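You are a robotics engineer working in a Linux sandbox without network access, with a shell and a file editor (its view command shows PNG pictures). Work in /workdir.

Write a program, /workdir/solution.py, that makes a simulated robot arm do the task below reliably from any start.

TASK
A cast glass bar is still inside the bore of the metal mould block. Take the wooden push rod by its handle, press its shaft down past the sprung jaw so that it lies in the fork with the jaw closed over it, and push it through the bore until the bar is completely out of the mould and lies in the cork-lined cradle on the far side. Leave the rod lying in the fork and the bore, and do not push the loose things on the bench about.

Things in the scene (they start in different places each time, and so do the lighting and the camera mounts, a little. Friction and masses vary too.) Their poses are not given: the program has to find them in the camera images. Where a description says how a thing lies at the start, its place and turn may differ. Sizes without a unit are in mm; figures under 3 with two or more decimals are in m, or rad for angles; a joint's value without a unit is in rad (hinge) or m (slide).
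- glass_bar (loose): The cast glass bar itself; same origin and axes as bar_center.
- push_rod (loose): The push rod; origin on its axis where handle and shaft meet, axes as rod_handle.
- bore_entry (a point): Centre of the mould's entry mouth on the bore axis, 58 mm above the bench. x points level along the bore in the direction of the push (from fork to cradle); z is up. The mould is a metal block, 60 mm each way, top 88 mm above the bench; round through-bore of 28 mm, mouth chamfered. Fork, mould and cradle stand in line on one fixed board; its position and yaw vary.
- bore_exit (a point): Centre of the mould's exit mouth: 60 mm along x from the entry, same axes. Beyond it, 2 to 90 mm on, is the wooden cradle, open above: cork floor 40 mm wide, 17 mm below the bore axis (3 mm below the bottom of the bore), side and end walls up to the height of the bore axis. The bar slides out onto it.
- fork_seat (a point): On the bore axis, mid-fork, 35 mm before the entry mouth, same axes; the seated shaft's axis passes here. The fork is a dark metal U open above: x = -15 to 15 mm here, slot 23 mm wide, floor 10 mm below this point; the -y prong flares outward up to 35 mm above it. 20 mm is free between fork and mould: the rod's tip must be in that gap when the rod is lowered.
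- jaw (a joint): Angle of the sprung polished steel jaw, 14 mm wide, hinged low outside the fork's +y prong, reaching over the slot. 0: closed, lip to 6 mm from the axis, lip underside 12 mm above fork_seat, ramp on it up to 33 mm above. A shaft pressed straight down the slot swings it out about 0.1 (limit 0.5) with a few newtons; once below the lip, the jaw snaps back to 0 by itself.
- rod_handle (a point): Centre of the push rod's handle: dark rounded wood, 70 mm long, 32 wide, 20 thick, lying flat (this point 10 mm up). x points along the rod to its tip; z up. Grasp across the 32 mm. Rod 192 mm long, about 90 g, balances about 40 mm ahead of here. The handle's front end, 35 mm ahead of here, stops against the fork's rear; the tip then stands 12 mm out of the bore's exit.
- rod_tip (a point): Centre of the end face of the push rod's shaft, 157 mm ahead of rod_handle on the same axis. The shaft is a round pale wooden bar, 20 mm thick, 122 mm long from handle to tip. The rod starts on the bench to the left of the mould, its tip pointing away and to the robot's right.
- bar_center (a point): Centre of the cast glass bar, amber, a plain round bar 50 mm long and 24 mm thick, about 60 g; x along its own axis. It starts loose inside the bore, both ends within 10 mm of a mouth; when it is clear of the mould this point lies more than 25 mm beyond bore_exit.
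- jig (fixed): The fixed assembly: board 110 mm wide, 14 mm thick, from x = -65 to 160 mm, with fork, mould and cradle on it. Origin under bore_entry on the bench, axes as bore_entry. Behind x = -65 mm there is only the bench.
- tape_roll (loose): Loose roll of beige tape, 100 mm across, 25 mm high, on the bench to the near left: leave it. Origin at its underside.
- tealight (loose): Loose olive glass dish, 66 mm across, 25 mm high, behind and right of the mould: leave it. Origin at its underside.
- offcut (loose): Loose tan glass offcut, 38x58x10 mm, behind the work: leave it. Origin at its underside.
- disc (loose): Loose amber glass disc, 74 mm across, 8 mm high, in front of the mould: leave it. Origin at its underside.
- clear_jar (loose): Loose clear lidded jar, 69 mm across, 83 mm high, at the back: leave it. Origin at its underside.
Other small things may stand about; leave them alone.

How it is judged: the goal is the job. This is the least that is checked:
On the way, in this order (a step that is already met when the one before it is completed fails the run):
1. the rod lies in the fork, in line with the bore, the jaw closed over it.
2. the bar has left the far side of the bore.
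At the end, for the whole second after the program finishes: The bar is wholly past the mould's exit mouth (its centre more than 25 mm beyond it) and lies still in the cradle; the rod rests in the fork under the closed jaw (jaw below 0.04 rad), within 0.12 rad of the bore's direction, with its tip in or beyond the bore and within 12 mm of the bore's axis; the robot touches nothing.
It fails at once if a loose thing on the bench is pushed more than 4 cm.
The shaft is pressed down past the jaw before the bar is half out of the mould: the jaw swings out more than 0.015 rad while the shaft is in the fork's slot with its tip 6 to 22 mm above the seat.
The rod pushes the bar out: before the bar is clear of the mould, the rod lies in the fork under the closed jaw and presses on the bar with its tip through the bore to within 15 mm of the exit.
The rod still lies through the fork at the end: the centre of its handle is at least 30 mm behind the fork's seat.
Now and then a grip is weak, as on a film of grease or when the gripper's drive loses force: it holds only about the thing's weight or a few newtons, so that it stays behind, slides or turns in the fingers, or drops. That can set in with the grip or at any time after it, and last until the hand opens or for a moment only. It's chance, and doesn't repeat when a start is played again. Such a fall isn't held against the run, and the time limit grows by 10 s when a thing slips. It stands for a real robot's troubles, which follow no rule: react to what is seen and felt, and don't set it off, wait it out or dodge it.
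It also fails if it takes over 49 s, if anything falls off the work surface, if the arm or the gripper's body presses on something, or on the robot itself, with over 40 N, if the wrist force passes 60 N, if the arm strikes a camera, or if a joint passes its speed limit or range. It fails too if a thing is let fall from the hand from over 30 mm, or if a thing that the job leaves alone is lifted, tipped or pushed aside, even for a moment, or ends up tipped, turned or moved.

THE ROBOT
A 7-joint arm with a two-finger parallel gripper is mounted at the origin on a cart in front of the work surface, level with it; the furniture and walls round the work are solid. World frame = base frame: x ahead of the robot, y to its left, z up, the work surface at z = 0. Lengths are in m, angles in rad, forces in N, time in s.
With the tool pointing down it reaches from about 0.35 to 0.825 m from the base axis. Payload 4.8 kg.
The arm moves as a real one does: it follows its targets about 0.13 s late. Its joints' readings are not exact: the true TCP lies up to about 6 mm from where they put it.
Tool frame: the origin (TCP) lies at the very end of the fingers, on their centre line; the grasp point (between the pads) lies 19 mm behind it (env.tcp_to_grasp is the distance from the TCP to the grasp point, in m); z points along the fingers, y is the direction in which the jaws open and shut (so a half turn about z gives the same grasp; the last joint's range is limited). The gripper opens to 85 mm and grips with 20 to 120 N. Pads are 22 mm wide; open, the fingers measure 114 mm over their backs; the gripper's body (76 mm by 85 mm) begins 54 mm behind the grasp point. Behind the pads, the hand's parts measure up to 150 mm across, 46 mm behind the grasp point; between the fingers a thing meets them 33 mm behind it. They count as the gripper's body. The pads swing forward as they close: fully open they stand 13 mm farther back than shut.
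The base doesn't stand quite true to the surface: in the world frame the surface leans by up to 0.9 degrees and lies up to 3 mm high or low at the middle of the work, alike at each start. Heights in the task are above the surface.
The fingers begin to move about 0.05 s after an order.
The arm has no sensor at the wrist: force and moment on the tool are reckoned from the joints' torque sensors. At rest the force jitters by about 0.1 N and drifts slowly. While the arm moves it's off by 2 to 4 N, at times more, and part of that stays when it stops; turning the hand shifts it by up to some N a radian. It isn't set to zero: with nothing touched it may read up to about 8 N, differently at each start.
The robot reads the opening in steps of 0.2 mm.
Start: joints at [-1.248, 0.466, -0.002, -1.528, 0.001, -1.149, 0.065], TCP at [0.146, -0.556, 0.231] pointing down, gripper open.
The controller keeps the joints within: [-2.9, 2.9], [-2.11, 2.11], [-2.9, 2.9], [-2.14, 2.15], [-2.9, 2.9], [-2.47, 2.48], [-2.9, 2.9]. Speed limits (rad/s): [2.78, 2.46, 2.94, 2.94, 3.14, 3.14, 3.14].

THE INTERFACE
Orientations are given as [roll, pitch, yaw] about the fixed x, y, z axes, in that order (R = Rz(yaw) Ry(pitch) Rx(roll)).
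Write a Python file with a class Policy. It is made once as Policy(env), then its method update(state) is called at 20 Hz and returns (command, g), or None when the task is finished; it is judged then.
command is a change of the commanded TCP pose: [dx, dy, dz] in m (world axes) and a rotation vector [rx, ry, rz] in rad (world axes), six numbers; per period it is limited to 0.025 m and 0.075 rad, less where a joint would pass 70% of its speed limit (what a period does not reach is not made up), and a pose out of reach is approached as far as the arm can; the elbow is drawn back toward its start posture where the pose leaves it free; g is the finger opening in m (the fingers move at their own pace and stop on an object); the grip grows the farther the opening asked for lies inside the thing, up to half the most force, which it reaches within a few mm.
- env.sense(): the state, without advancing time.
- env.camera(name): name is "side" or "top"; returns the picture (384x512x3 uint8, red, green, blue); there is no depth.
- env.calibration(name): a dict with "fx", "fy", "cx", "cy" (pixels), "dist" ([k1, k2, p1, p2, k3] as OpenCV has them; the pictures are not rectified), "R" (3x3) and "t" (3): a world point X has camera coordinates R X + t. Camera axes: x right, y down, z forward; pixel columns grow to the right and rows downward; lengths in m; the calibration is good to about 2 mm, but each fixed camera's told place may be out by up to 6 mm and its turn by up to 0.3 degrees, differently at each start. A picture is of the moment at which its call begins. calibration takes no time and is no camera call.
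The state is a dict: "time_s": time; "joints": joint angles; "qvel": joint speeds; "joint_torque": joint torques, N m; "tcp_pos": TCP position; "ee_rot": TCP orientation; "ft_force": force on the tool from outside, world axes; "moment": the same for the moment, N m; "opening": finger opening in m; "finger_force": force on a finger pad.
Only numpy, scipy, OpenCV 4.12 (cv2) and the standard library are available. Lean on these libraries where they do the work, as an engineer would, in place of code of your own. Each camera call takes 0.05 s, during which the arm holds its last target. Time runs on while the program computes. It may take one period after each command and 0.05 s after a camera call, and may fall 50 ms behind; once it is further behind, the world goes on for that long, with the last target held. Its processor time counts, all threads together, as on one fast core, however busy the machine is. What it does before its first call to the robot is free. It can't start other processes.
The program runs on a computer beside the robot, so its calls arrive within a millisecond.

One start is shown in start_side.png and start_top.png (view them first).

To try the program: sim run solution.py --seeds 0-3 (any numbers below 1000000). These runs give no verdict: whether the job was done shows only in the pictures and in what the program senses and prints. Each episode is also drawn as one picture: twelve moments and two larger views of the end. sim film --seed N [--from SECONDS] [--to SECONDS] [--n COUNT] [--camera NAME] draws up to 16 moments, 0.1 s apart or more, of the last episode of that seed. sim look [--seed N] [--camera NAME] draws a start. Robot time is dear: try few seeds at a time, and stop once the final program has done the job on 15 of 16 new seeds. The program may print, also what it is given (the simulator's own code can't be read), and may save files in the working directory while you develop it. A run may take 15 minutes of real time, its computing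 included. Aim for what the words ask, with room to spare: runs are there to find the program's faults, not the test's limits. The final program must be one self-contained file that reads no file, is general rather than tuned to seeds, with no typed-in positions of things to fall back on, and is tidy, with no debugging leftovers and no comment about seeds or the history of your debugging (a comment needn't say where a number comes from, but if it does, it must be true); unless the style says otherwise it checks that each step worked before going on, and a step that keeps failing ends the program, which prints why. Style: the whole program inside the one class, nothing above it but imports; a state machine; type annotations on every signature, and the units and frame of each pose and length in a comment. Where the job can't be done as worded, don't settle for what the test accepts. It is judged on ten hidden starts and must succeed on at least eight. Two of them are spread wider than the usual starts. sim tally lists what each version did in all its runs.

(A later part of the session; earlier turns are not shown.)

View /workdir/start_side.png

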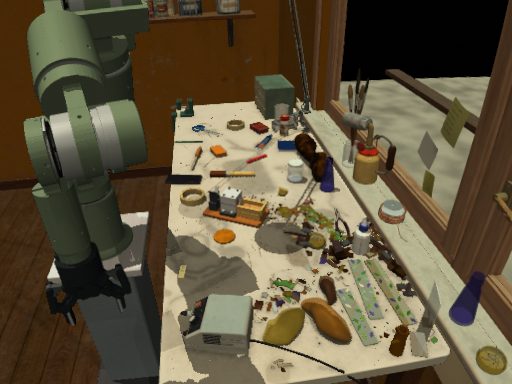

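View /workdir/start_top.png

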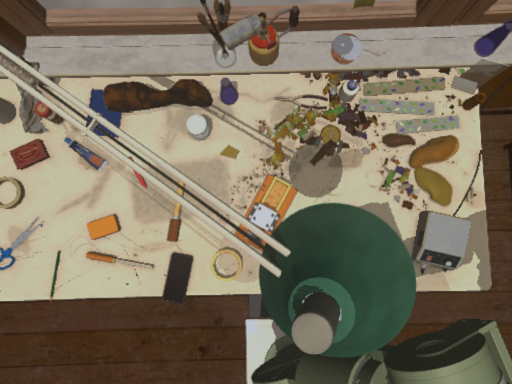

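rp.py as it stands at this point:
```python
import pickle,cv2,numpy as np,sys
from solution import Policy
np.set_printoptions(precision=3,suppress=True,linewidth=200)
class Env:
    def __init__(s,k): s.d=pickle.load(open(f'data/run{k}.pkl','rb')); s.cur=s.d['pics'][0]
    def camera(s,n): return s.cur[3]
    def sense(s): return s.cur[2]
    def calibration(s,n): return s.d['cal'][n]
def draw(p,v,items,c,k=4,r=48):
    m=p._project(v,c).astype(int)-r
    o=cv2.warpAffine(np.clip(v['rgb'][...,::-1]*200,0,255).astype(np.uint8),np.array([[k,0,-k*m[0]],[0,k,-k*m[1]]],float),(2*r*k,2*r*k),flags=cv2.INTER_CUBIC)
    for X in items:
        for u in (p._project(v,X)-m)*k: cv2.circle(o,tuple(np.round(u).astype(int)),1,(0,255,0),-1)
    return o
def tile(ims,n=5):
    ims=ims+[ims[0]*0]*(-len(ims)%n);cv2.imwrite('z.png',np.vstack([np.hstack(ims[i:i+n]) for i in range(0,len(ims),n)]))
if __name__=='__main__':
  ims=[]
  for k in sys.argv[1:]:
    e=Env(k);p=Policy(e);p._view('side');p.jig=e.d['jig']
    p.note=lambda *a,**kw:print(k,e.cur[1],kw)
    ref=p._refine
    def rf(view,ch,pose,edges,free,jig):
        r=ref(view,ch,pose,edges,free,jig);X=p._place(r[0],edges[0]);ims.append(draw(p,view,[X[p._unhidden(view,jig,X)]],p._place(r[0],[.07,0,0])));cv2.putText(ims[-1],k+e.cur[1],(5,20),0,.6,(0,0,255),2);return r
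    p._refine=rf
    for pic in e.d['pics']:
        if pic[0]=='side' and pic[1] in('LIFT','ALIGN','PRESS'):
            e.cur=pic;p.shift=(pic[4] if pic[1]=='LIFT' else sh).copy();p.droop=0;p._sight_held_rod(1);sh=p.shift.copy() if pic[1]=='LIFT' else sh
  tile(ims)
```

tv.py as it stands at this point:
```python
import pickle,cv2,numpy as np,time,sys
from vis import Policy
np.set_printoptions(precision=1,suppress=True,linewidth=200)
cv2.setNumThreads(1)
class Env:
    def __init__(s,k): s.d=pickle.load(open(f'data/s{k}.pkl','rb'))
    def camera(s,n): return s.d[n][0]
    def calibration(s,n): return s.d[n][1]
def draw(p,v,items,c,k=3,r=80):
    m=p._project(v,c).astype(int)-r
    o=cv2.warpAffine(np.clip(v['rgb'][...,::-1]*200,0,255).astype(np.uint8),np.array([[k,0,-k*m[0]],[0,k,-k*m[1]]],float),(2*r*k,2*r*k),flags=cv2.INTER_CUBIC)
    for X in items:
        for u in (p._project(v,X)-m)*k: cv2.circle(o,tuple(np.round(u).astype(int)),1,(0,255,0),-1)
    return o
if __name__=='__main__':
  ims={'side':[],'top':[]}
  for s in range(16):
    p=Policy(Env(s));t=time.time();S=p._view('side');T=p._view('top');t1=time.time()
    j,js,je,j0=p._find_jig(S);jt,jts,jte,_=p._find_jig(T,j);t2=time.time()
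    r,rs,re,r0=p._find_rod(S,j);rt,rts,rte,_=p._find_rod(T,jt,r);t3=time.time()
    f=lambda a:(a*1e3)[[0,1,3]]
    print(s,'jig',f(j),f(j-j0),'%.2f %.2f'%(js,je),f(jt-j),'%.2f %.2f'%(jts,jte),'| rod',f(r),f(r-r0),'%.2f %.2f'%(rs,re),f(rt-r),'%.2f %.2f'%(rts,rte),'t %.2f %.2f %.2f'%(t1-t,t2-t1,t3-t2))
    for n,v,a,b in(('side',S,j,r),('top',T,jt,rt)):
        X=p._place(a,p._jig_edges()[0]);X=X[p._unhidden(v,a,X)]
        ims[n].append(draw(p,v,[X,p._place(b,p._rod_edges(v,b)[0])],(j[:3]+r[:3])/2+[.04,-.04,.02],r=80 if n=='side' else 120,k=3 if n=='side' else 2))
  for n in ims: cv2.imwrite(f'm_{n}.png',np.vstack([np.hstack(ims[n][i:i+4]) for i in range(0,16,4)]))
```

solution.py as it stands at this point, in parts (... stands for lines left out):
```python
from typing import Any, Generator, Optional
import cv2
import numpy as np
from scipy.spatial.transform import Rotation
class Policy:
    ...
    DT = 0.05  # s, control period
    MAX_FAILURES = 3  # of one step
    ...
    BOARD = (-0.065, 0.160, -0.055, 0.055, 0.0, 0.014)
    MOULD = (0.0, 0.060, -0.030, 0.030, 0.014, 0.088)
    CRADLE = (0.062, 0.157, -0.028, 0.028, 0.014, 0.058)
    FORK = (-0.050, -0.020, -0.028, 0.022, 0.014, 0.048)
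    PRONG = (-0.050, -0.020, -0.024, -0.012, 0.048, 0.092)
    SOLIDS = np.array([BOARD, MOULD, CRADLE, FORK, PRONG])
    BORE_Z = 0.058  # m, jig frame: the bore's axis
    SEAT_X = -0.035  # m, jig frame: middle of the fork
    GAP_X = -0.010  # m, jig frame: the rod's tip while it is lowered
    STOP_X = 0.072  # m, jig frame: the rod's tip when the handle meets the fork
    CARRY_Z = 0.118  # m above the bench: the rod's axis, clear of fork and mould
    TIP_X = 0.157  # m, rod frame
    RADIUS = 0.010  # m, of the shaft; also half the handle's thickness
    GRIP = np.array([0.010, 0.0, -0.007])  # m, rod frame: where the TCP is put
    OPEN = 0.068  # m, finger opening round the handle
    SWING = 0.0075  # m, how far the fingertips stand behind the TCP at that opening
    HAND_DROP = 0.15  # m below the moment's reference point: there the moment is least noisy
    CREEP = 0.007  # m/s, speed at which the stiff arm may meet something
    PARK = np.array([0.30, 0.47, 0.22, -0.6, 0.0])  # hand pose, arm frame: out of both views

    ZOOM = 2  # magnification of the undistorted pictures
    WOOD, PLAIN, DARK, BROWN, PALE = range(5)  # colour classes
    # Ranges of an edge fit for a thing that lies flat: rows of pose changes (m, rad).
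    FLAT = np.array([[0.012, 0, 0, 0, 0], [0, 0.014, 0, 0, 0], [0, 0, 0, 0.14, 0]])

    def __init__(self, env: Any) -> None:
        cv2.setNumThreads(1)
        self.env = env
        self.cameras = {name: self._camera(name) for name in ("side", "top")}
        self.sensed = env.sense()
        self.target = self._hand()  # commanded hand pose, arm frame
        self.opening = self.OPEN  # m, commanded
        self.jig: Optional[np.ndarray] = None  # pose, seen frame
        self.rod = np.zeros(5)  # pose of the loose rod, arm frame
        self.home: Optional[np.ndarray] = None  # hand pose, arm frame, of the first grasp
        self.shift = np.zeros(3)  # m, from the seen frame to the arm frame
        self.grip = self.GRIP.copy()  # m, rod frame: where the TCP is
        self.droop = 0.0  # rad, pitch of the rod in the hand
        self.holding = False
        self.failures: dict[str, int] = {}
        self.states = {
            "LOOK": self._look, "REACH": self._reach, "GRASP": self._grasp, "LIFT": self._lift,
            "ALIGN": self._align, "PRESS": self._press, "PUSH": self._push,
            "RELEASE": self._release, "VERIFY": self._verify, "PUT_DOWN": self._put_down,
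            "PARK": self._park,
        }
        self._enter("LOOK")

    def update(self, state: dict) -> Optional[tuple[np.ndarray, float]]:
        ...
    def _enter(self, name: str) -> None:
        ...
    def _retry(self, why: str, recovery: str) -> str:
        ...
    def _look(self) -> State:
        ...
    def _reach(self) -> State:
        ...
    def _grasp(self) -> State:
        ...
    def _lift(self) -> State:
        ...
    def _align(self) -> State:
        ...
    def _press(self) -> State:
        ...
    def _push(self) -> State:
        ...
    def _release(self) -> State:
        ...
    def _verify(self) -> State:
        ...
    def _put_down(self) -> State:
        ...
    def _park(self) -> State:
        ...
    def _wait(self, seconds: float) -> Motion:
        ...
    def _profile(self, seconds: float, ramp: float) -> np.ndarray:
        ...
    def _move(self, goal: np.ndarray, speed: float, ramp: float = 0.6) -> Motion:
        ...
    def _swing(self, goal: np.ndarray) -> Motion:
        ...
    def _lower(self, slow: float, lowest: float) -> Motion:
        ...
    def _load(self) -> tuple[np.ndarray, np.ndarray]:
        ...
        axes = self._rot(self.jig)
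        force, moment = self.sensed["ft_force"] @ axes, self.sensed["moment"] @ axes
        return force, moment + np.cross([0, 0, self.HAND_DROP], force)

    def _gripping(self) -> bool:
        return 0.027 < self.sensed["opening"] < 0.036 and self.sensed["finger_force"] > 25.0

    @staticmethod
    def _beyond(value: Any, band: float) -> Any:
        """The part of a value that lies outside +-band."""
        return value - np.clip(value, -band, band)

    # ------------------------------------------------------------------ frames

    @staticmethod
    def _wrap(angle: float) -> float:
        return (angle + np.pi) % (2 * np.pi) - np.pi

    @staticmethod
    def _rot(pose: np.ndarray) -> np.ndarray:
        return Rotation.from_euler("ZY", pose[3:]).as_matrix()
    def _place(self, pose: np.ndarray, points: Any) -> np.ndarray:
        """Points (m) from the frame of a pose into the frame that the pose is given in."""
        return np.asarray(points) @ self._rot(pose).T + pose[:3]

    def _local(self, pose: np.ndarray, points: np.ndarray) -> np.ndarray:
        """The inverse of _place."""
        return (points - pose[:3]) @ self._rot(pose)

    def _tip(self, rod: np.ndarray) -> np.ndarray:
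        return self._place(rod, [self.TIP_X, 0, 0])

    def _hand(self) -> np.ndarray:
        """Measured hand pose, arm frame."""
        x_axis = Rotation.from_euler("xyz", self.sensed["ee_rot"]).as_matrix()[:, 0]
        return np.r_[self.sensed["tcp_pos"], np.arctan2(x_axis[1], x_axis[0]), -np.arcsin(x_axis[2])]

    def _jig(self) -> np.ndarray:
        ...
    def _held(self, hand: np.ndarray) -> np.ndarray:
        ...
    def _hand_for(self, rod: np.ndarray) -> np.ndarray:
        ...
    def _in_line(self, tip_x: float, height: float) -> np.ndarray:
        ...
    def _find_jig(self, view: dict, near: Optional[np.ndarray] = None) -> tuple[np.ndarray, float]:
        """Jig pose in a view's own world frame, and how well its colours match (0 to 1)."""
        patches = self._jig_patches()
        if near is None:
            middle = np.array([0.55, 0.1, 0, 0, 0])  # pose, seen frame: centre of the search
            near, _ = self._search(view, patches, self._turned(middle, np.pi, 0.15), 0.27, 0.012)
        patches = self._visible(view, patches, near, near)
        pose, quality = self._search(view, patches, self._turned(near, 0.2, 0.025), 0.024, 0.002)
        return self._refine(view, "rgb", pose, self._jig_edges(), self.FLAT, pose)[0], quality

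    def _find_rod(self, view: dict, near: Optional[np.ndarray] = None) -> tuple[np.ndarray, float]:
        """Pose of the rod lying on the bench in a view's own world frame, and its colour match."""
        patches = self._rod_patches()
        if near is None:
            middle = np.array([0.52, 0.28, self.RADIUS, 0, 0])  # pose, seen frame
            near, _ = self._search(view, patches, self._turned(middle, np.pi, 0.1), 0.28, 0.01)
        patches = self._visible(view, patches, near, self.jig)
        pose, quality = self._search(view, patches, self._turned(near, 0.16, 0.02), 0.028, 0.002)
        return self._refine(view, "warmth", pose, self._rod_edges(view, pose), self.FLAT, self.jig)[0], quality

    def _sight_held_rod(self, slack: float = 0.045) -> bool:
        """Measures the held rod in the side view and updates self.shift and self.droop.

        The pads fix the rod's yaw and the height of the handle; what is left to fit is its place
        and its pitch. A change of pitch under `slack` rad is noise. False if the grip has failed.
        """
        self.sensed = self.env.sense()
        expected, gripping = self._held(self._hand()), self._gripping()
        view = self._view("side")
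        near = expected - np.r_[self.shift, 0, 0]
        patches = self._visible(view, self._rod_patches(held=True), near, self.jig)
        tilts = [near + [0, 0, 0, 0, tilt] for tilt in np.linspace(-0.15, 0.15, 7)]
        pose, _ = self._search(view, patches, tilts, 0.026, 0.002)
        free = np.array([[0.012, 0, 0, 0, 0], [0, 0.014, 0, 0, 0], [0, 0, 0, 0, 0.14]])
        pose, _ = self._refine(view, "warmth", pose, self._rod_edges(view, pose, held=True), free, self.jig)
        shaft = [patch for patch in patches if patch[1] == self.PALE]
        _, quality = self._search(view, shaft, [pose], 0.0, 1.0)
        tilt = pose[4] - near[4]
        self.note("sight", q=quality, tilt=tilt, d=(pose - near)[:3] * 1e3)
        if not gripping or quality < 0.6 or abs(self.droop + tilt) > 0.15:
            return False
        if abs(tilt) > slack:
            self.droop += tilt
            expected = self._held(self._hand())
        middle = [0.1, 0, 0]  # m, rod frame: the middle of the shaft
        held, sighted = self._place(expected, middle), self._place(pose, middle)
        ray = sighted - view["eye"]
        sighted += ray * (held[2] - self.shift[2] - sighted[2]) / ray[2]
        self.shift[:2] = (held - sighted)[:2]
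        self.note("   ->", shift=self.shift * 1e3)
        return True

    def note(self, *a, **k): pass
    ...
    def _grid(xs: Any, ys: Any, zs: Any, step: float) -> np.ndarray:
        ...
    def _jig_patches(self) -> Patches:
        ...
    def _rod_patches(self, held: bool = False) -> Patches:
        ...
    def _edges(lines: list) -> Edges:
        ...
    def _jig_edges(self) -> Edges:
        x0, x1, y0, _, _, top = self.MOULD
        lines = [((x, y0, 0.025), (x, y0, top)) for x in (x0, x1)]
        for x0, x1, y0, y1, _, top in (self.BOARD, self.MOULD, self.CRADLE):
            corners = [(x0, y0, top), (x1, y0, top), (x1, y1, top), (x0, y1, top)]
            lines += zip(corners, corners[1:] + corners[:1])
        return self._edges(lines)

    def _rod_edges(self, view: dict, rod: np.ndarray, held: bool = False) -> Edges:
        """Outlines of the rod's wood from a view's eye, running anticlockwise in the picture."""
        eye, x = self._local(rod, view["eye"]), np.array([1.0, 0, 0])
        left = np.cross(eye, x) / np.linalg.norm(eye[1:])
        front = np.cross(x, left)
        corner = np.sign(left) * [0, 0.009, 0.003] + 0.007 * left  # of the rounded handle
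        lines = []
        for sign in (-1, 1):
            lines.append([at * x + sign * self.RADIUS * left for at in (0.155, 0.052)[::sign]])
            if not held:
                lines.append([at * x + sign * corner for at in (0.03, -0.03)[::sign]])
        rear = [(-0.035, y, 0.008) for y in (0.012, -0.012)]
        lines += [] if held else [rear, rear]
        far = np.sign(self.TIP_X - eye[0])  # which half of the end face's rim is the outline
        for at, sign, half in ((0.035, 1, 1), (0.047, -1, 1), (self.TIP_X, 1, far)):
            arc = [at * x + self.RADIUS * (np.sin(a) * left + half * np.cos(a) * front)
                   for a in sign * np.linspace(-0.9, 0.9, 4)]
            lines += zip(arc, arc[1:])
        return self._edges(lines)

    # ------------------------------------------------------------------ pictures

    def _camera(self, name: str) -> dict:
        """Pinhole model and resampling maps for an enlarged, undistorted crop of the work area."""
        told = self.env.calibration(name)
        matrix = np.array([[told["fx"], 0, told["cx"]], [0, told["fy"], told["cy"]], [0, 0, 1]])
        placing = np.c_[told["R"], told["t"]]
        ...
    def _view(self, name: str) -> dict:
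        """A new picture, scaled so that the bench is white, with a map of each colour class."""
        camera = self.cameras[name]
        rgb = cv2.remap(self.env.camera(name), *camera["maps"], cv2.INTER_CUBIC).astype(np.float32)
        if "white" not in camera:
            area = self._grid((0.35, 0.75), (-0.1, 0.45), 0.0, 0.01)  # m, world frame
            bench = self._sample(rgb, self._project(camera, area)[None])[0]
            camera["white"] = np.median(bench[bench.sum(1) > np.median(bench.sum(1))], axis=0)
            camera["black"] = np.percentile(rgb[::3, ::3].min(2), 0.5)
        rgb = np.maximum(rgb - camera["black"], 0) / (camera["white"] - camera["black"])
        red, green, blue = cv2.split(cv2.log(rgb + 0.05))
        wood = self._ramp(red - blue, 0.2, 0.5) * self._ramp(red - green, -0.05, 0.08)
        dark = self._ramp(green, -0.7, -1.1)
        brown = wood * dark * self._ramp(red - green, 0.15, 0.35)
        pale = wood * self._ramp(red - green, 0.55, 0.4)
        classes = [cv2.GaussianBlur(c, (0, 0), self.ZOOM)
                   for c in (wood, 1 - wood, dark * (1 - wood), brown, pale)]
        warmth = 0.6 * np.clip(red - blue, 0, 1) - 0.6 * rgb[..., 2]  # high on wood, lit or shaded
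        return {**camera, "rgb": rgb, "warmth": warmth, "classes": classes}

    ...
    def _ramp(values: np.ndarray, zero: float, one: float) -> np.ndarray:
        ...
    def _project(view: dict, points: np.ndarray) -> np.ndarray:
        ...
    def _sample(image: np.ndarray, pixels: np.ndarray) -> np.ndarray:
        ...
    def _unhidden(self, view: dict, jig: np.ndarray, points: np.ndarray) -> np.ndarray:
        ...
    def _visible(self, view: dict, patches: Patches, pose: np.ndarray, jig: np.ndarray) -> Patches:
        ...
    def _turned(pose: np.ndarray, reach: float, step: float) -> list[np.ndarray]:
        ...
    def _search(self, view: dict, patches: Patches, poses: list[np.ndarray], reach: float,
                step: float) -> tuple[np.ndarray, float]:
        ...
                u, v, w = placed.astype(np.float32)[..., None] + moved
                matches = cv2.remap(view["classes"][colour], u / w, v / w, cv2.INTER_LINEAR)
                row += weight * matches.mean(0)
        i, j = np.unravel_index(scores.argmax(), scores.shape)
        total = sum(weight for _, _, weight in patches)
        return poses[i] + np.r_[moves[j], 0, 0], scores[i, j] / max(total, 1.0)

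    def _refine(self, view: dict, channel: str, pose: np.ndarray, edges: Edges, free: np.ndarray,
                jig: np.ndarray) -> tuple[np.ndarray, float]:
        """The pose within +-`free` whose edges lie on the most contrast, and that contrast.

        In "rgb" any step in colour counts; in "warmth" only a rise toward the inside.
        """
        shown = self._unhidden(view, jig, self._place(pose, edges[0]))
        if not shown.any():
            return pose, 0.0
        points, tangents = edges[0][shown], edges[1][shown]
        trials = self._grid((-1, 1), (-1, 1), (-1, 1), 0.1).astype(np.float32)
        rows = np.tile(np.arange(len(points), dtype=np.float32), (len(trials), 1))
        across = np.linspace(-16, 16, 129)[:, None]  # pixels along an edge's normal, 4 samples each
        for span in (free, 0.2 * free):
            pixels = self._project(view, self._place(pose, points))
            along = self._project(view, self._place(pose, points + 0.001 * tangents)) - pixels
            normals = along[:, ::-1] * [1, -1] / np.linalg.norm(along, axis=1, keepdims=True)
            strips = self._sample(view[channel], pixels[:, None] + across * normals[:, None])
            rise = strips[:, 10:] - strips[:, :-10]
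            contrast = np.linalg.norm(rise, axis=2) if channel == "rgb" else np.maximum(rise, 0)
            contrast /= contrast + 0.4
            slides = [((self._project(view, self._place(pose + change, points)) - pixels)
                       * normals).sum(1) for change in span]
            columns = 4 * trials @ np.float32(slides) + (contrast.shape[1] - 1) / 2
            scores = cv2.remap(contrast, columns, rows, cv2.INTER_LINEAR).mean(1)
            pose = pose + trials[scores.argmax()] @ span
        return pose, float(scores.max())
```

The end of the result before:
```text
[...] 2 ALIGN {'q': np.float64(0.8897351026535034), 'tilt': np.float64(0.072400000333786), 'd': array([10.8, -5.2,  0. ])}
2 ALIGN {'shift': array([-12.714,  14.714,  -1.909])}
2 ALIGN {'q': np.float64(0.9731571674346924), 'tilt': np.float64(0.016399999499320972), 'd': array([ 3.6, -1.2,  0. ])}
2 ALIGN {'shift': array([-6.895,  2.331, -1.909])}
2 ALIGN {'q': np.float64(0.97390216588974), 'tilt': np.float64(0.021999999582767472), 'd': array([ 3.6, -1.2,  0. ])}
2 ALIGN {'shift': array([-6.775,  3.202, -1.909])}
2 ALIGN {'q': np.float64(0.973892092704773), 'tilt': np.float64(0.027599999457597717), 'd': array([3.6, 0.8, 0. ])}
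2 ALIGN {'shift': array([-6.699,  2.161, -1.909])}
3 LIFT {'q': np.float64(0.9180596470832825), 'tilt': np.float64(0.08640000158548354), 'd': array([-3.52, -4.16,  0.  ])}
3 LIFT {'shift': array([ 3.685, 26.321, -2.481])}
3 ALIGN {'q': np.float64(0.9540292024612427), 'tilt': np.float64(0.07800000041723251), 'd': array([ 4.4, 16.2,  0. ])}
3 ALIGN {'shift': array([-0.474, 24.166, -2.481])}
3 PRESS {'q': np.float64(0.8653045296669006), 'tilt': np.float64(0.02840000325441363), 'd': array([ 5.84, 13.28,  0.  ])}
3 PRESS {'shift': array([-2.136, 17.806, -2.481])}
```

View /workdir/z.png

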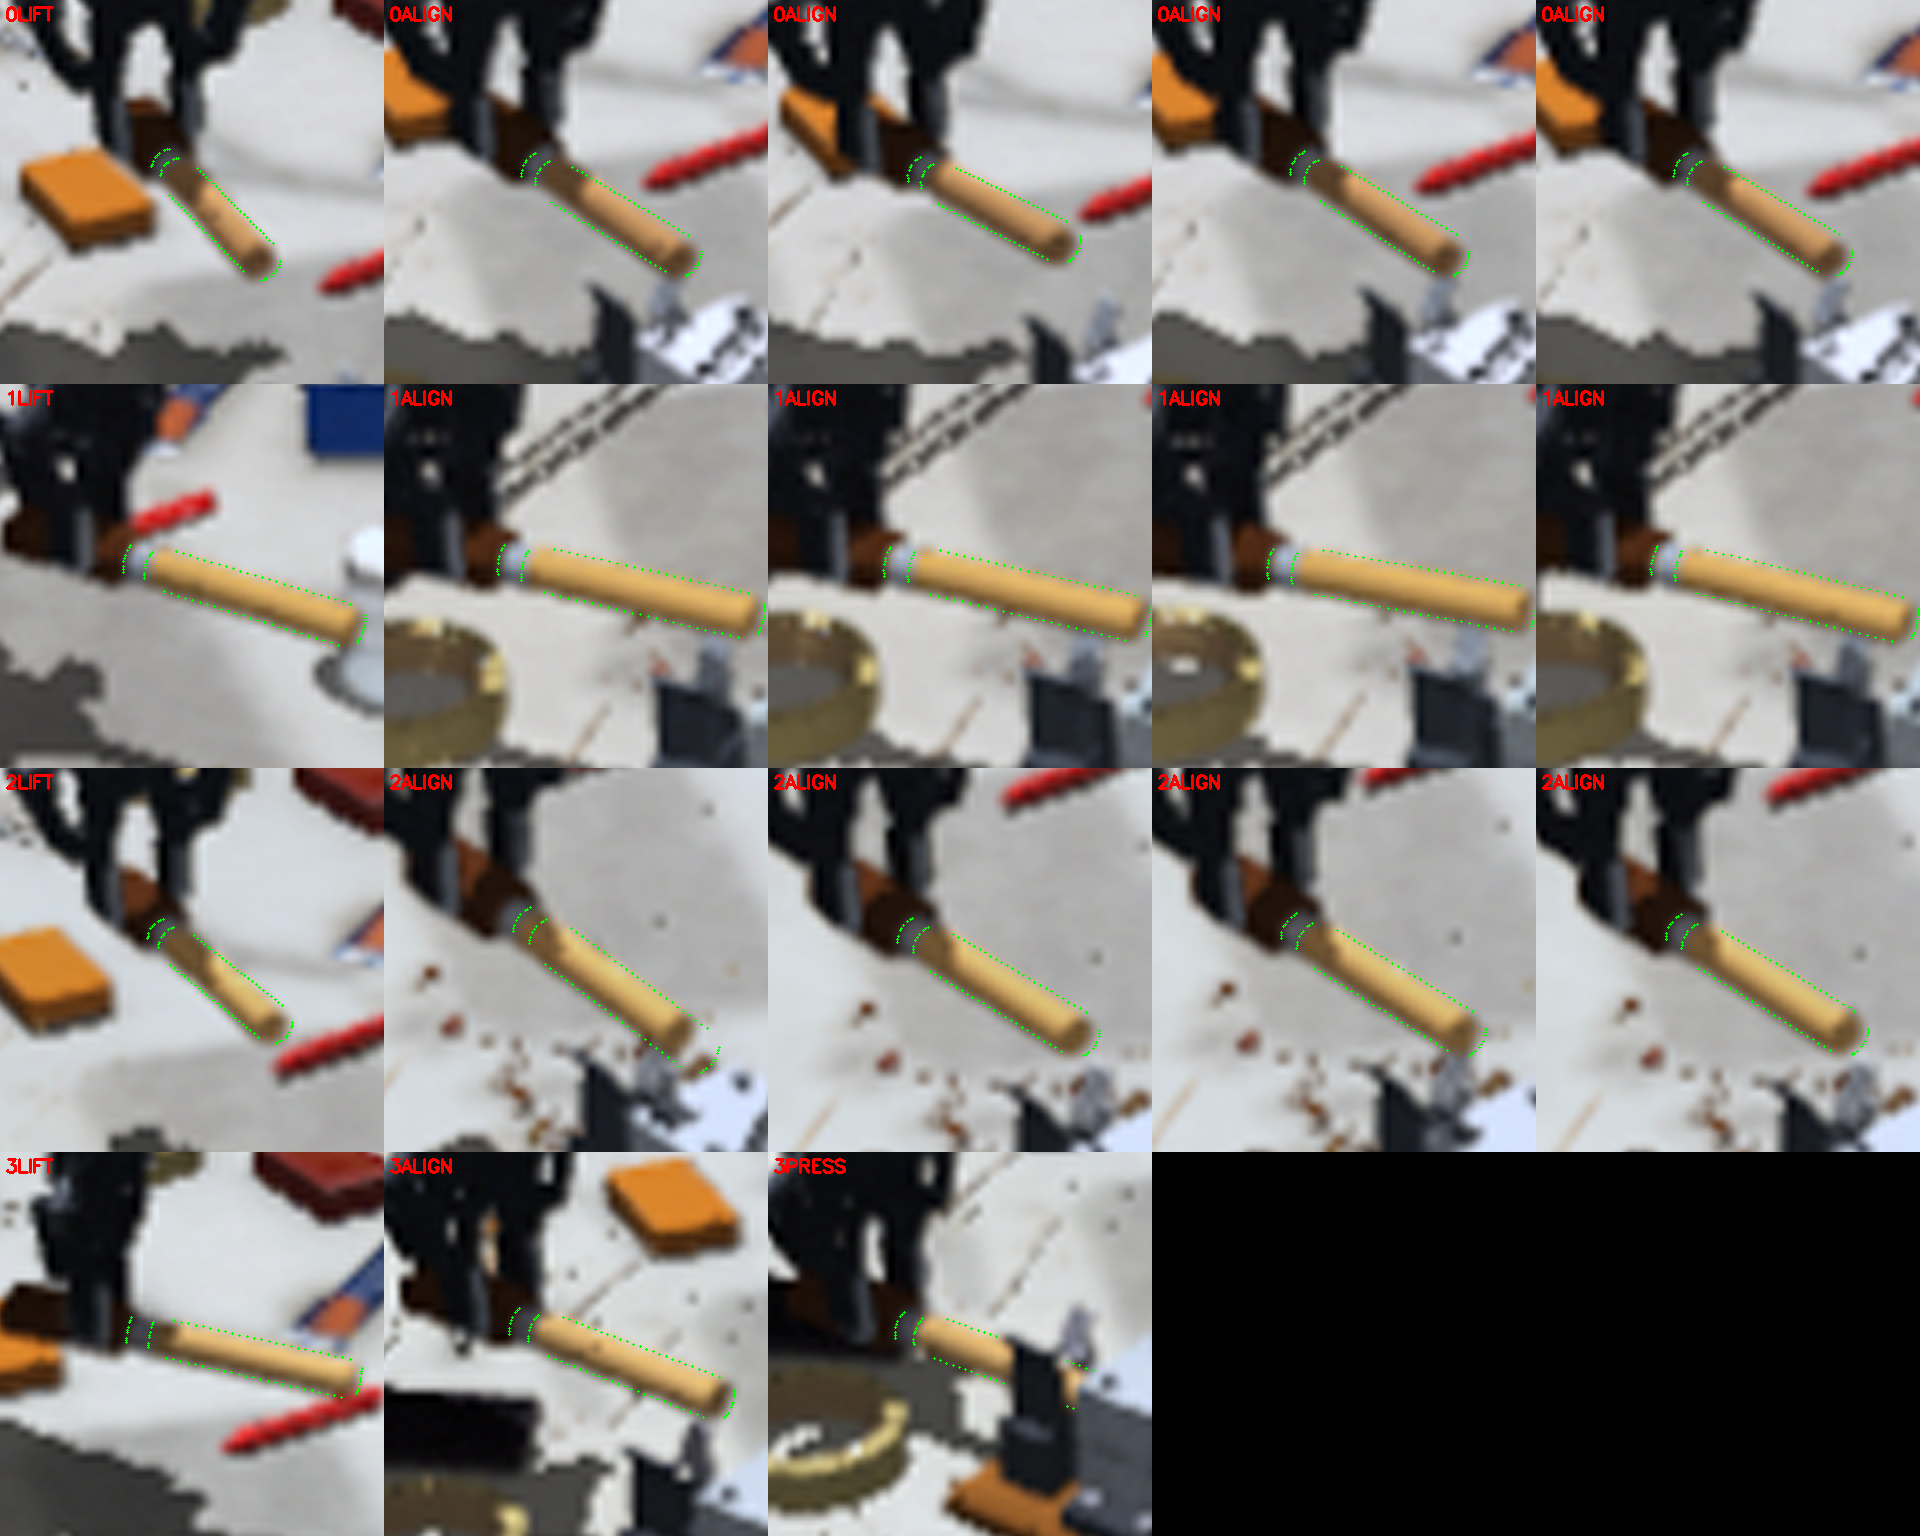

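```bash
cd /workdir; python3 - <<'E'
s=open('solution.py').read()
def rep(a,b,new):
    global s
    i=s.index(a);j=s.index(b,i);s=s[:i]+new+s[j:]
rep('    def _rod_edges','    # ------------------------------------------------------------------ pictures','''    def _rod_outline(self, view: dict, rod: np.ndarray, held: bool = False) -> Patches:
        """Points just inside and just outside the rod's wood, as seen from a view's eye."""
        eye, x = self._local(rod, view["eye"]), np.array([1.0, 0, 0])
        left = np.cross(eye, x) / np.linalg.norm(eye[1:])
        front = np.cross(x, left)
        corner = np.sign(left) * [0, 0.009, 0.003] + 0.007 * left  # of the rounded handle
        ahead = x * np.linalg.norm(eye) / np.linalg.norm(eye[1:])  # looks as long as `left`
        sides, ends = [], []  # (point on the outline, outward direction)
        for sign in (-1, 1):
            sides += [(at * x + sign * self.RADIUS * left, sign * left)
                      for at in np.linspace(0.052, 0.15, 24)]
            sides += [(at * x + sign * corner, sign * left)
                      for at in np.linspace(-0.03, 0.03, 0 if held else 14)]
        far = np.sign(self.TIP_X - eye[0])  # which half of the tip's rim is the outline
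        for a in np.linspace(-0.7, 0.7, 5):
            for at, sign, half in ((0.035, 1, 1), (0.047, -1, 1), (self.TIP_X, 1, far)):
                rim = self.RADIUS * (np.sin(a) * left + half * np.cos(a) * front)
                ends.append((at * x + rim, sign * ahead))
            ends += [] if held else [(np.array([-0.035, 0.015 * a, 0.007]), -ahead)]
        return [(np.array([point + side * 0.0025 * out for point, out in part]), colour, weight)
                for part, weight in ((sides, 1.0), (ends, 0.6))
                for side, colour in ((-1, self.WARM), (1, self.COOL))]

''')
s=s.replace('''        warmth = 0.6 * np.clip(red - blue, 0, 1) - 0.6 * rgb[..., 2]  # high on wood, lit or shaded
        return {**camera, "rgb": rgb, "warmth": warmth, "classes": classes}''','''        warm = (self._ramp(red - blue, 0.0, 0.8) + self._ramp(rgb[..., 2], 1.0, 0.2)) / 2
        return {**camera, "rgb": rgb, "classes": classes + [warm, 1 - warm]}''')
s=s.replace("WOOD, PLAIN, DARK, BROWN, PALE = range(5)","WOOD, PLAIN, DARK, BROWN, PALE, WARM, COOL = range(7)")
rep("    # Ranges of an edge fit","    def __init__","\n")
rep("    def _refine(","        trials =",'''    def _fit_edges(self, view: dict, jig: np.ndarray) -> np.ndarray:
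        """The nearby jig pose whose edges lie on the most contrast."""
        points, tangents = self._jig_edges()
        shown = self._unhidden(view, jig, self._place(jig, points))
        points, tangents = points[shown], tangents[shown]
        free = np.diag([0.012, 0.014, 0, 0.14, 0])[[0, 1, 3]]  # m, rad: how far the pose may change
''')
rep('            strips = self._sample(view[channel]','            contrast /=','''            strips = self._sample(view["rgb"], pixels[:, None] + across * normals[:, None])
            contrast = np.linalg.norm(strips[:, 10:] - strips[:, :-10], axis=2)
''')
i=s.index("        trials =");s=s[:i]+s[i:].replace("pose","jig").replace("return jig, float(scores.max())","return jig")
rep("    @staticmethod\n    def _edges","    def _rod_outline",'''    def _jig_edges(self) -> tuple[np.ndarray, np.ndarray]:
        """Points (m, jig frame) about 4 mm apart on the jig's plainest edges, and their tangents."""
        x0, x1, y0, _, _, top = self.MOULD
        lines = [((x, y0, 0.025), (x, y0, top)) for x in (x0, x1)]
        for x0, x1, y0, y1, _, top in (self.BOARD, self.MOULD, self.CRADLE):
            corners = [(x0, y0, top), (x1, y0, top), (x1, y1, top), (x0, y1, top)]
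            lines += zip(corners, corners[1:] + corners[:1])
        rows = [self._grid(*zip(a, b), 0.004)[1:-1] for a, b in lines]
        tangents = [np.tile(np.sign(row[1] - row[0]), (len(row), 1)) for row in rows]
        return np.vstack(rows), np.vstack(tangents)

''')
rep("    Edges =","\n    DT","")
s=s.replace('self._refine(view, "rgb", pose, self._jig_edges(), self.FLAT, pose)[0]','self._fit_edges(view, pose)')
rep('        return self._refine(view, "warmth"','    def _sight_held','''        return self._fit_outline(view, pose, 3)[0], quality

    def _fit_outline(self, view: dict, rod: np.ndarray, angle: int,
                     held: bool = False) -> tuple[np.ndarray, float]:
        """Sharpens a rod pose in x, y and one angle (3: yaw, 4: pitch); also returns the match."""
        match = 0.0
        for turn, reach in ((0.12, 0.016), (0.03, 0.004)):
            outline = self._visible(view, self._rod_outline(view, rod, held), rod, self.jig)
            middle = self._on_axis(rod, 0.1)
            poses = []
            for change in np.linspace(-turn, turn, 13):
                pose = rod + change * np.eye(5)[angle]
                moved = self._on_axis(pose, 0.1)
                pose[:3] += self._along_ray(view, middle, moved[2]) - moved
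                poses.append(pose)
            rod, match = self._search(view, outline, poses, reach, reach / 10)
        return rod, match

    @staticmethod
    def _along_ray(view: dict, point: np.ndarray, height: float) -> np.ndarray:
        """The point at a height (m) that has the same pixel as the given one."""
        ray = point - view["eye"]
        return point + ray * (height - point[2]) / ray[2]

''')
rep("        free = np.array([[0.012","        shaft = [patch","        pose, m = self._fit_outline(view, pose, 4, held=True)\n")
s=s.replace('q=quality, tilt','q=quality, m=m, tilt')
rep("        middle = [0.1, 0, 0]","        self.shift[:2] = (held","        held = self._on_axis(expected, 0.1)\n        sighted = self._along_ray(view, self._on_axis(pose, 0.1), held[2] - self.shift[2])\n")
s=s.replace('''    def _tip(self, rod: np.ndarray) -> np.ndarray:
        return self._place(rod, [self.TIP_X, 0, 0])
''','''    def _on_axis(self, rod: np.ndarray, x: float) -> np.ndarray:
        """The point x m ahead of the handle's centre, in the frame that the pose is given in."""
        return self._place(rod, [x, 0, 0])

    def _tip(self, rod: np.ndarray) -> np.ndarray:
        return self._on_axis(rod, self.TIP_X)
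''')
open('solution.py','w').write(s)
s=open('rp.py').read()
i=s.index("    ref=p._refine");j=s.index("    for pic in")
s=s[:i]+'''    ref=p._fit_outline
    def rf(view,pose,a,held=False):
        r=ref(view,pose,a,held);O=p._rod_outline(view,r[0],held);X=p._place(r[0],np.r_[O[0][0]+O[1][0],O[2][0]+O[3][0]]/2);ims.append(draw(p,view,[X[p._unhidden(view,p.jig,X)]],p._place(r[0],[.08,0,0])));cv2.putText(ims[-1],k+e.cur[1],(5,20),0,.6,(0,0,255),2);return r
    p._fit_outline=rf
'''+s[j:]
s=s.replace("print(k,e.cur[1],kw)","print(k,e.cur[1],*['%s=%s'%(n,np.round(v,3)) for n,v in kw.items()],end='\\n' if 'shift' in kw else ' ')")
open('rp.py','w').write(s)
E
python3 rp.py 0 1 2 3
cat > tv.py <<'E'
import pickle,cv2,numpy as np,time,sys
from solution import Policy
from rp import draw,tile
np.set_printoptions(precision=1,suppress=True,linewidth=200)
st=pickle.load(open('data/run0.pkl','rb'))['pics'][0][2]
class Env:
    def __init__(s,k): s.d=pickle.load(open(f'data/s{k}.pkl','rb'))
    def camera(s,n): return s.d[n][0]
    def calibration(s,n): return s.d[n][1]
    def sense(s): return st
for s in range(16):
    p=Policy(Env(s));t=time.time();S=p._view('side');T=p._view('top');t1=time.time()
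    j,js=p._find_jig(S);p.jig=j;jt,jts=p._find_jig(T,j);t2=time.time()
    r,rs=p._find_rod(S);rt,rts=p._find_rod(T,r);t3=time.time()
    f=lambda a:(a*1e3)[[0,1,3]]
    print(s,'jig',f(j),'%.2f'%(js),f(jt-j),'%.2f'%(jts),'| rod',f(r),'%.2f'%(rs),f(rt-r),'%.2f'%(rts),'t %.2f %.2f %.2f'%(t1-t,t2-t1,t3-t2))
E
OMP_NUM_THREADS=1 python3 tv.py
```

View /workdir/z.png

```text
0 LIFT q=0.932 m=0.705 tilt=0.03 d=[ 5.201 -7.131  0.   ] 0 LIFT shift=[ 1.042  7.183 -1.813]
0 ALIGN q=0.938 m=0.69 tilt=0.05 d=[3.68 4.86 0.  ] 0 ALIGN shift=[-1.486 11.39  -1.813]
0 ALIGN q=0.951 m=0.7 tilt=0.01 d=[1.385 2.318 0.   ] 0 ALIGN shift=[-0.189  6.829 -1.813]
0 ALIGN q=0.955 m=0.699 tilt=0.015 d=[1.574 3.489 0.   ] 0 ALIGN shift=[-0.215  6.48  -1.813]
0 ALIGN q=0.952 m=0.695 tilt=0.01 d=[1.872 1.765 0.   ] 0 ALIGN shift=[-0.623  7.279 -1.813]
1 LIFT q=0.965 m=0.75 tilt=0.025 d=[-0.756  0.338  0.   ] 1 LIFT shift=[-4.143 14.938 -3.933]
1 ALIGN q=0.979 m=0.737 tilt=0.02 d=[2.625 4.095 0.   ] 1 ALIGN shift=[-6.534 14.035 -3.933]
1 ALIGN q=0.977 m=0.743 tilt=0.035 d=[2.894 6.362 0.   ] 1 ALIGN shift=[-6.576 14.102 -3.933]
1 ALIGN q=0.98 m=0.741 tilt=0.025 d=[2.831 4.958 0.   ] 1 ALIGN shift=[-6.76  13.994 -3.933]
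1 ALIGN q=0.979 m=0.747 tilt=0.025 d=[2.848 5.117 0.   ] 1 ALIGN shift=[-6.641 13.75  -3.933]
2 LIFT q=0.921 m=0.699 tilt=0.015 d=[ 7.109 -3.44   0.   ] 2 LIFT shift=[-3.897 -2.705 -1.909]
2 ALIGN q=0.891 m=0.666 tilt=0.145 d=[10.956  6.191  0.   ] 2 ALIGN shift=[-11.325  12.839  -1.909]
2 ALIGN q=0.975 m=0.71 tilt=0.02 d=[ 2.668 -0.871  0.   ] 2 ALIGN shift=[-6.24   1.465 -1.909]
2 ALIGN q=0.968 m=0.702 tilt=0.04 d=[ 4.634 -1.633  0.   ] 2 ALIGN shift=[-7.805  5.39  -1.909]
2 ALIGN q=0.972 m=0.704 tilt=0.04 d=[3.85  0.346 0.   ] 2 ALIGN shift=[-7.063  3.496 -1.909]
3 LIFT q=0.919 m=0.685 tilt=0.085 d=[-4.798 -3.639  0.   ] 3 LIFT shift=[ 4.899 25.54  -2.481]
3 ALIGN q=0.956 m=0.703 tilt=0.08 d=[ 4.939 16.96   0.   ] 3 ALIGN shift=[ 0.205 22.993 -2.481]
3 PRESS q=0.817 m=0.671 tilt=0.02 d=[ 6.806 11.763  0.   ] 3 PRESS shift=[-1.901 17.139 -2.481]
0 jig [  544.4   179.6 -1099.6] 0.91 [5.  5.4 8.4] 0.83 | rod [  463.8   446.3 -1271.6] 0.91 [ 7.5 -2.9  5. ] 0.92 t 0.06 1.53 0.16
1 jig [ 516.2   64.6 -544. ] 0.95 [-7.3 20.1 14.4] 0.87 | rod [ 554.4  267.9 -706.6] 0.95 [-7.9 16.4 25. ] 0.84 t 0.05 0.25 0.17
2 jig [  561.     28.2 -1046.8] 0.91 [ 1.6 -2.   8.4] 0.91 | rod [  489.1   465.4 -1166.6] 0.92 [  2.9 -12.   10. ] 0.86 t 0.05 0.28 0.17
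3 jig [ 453.   159.6 -766.2] 0.94 [-4.   8.4 14.4] 0.81 | rod [ 481.4  401.6 -416.6] 0.91 [-4.   6.7 20. ] 0.77 t 0.04 0.27 0.19
4 jig [ 570.4   99.7 -702. ] 0.93 [-3.   9.5 14. ] 0.91 | rod [ 456.5  323.5 -451.6] 0.90 [-0.2  2.6  5. ] 0.77 t 0.05 0.27 0.17
5 jig [ 577.9  134.  -943.8] 0.92 [0.8 0.8 8.4] 0.87 | rod [ 412.3  499.5 -891.6] 0.91 [  4.  -13.4  15. ] 0.96 t 0.04 0.27 0.17
6 jig [ 467.    34.5 -880. ] 0.95 [-4.8 -2.8 11.6] 0.82 | rod [ 466.   472.3 -731.6] 0.91 [ -7.2 -10.4  20. ] 0.85 t 0.04 0.29 0.17
7 jig [ 624.6   39.4 -963.2] 0.91 [6.2 5.2 0.6] 0.86 | rod [ 504.6  471.4 -781.6] 0.89 [ 6.5 -3.1 10. ] 0.84 t 0.07 0.33 0.18
8 jig [ 512.5  121.6 -638.2] 0.93 [-0.2 11.5  9. ] 0.82 | rod [ 430.4  374.5 -781.6] 0.88 [-1.5  8.9 10. ] 0.88 t 0.06 0.27 0.17
9 jig [ 576.9   90.6 -649.6] 0.93 [12.6  3.8 19.8] 0.90 | rod [ 416.7  422.8 -871.6] 0.91 [15.2 -6.5 15. ] 0.97 t 0.04 0.27 0.16
10 jig [  576.2    76.3 -1019.4] 0.85 [ 1.1 -1.9  6.4] 0.86 | rod [  573.9   400.3 -1321.6] 0.76 [  2.7 -11.9  -0. ] 0.71 t 0.05 0.26 0.17
11 jig [  441.1    -1.5 -1116.4] 0.95 [-23.8  26.8  28. ] 0.59 | rod [  502.7   299.1 -1201.6] 0.90 [-7.4 -8.2  5. ] 0.72 t 0.05 0.25 0.17
12 jig [  472.5    25.3 -1063.4] 0.95 [5.  8.4 6.2] 0.86 | rod [ 509.   326.2 -436.6] 0.93 [ 9.6  3.3 10. ] 0.76 t 0.04 0.26 0.18
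13 jig [ 581.6  134.8 -963.6] 0.92 [ 6.2  5.4 11.2] 0.90 | rod [ 482.3  357.9 -581.6] 0.84 [ 6.8 -3.1  5. ] 0.77 t 0.05 0.27 0.17
14 jig [ 494.5   43.6 -994. ] 0.93 [  4.9  20.4 -26. ] 0.85 | rod [  474.1   296.2 -1006.6] 0.93 [ 2.4 12.8  0. ] 0.78 t 0.05 0.26 0.17
15 jig [  475.9   158.5 -1085.6] 0.93 [-0.9  8.9 19.8] 0.86 | rod [ 468.2  367.4 -231.6] 0.91 [-0.2  6.2 10. ] 0.82 t 0.04 0.40 0.17
```

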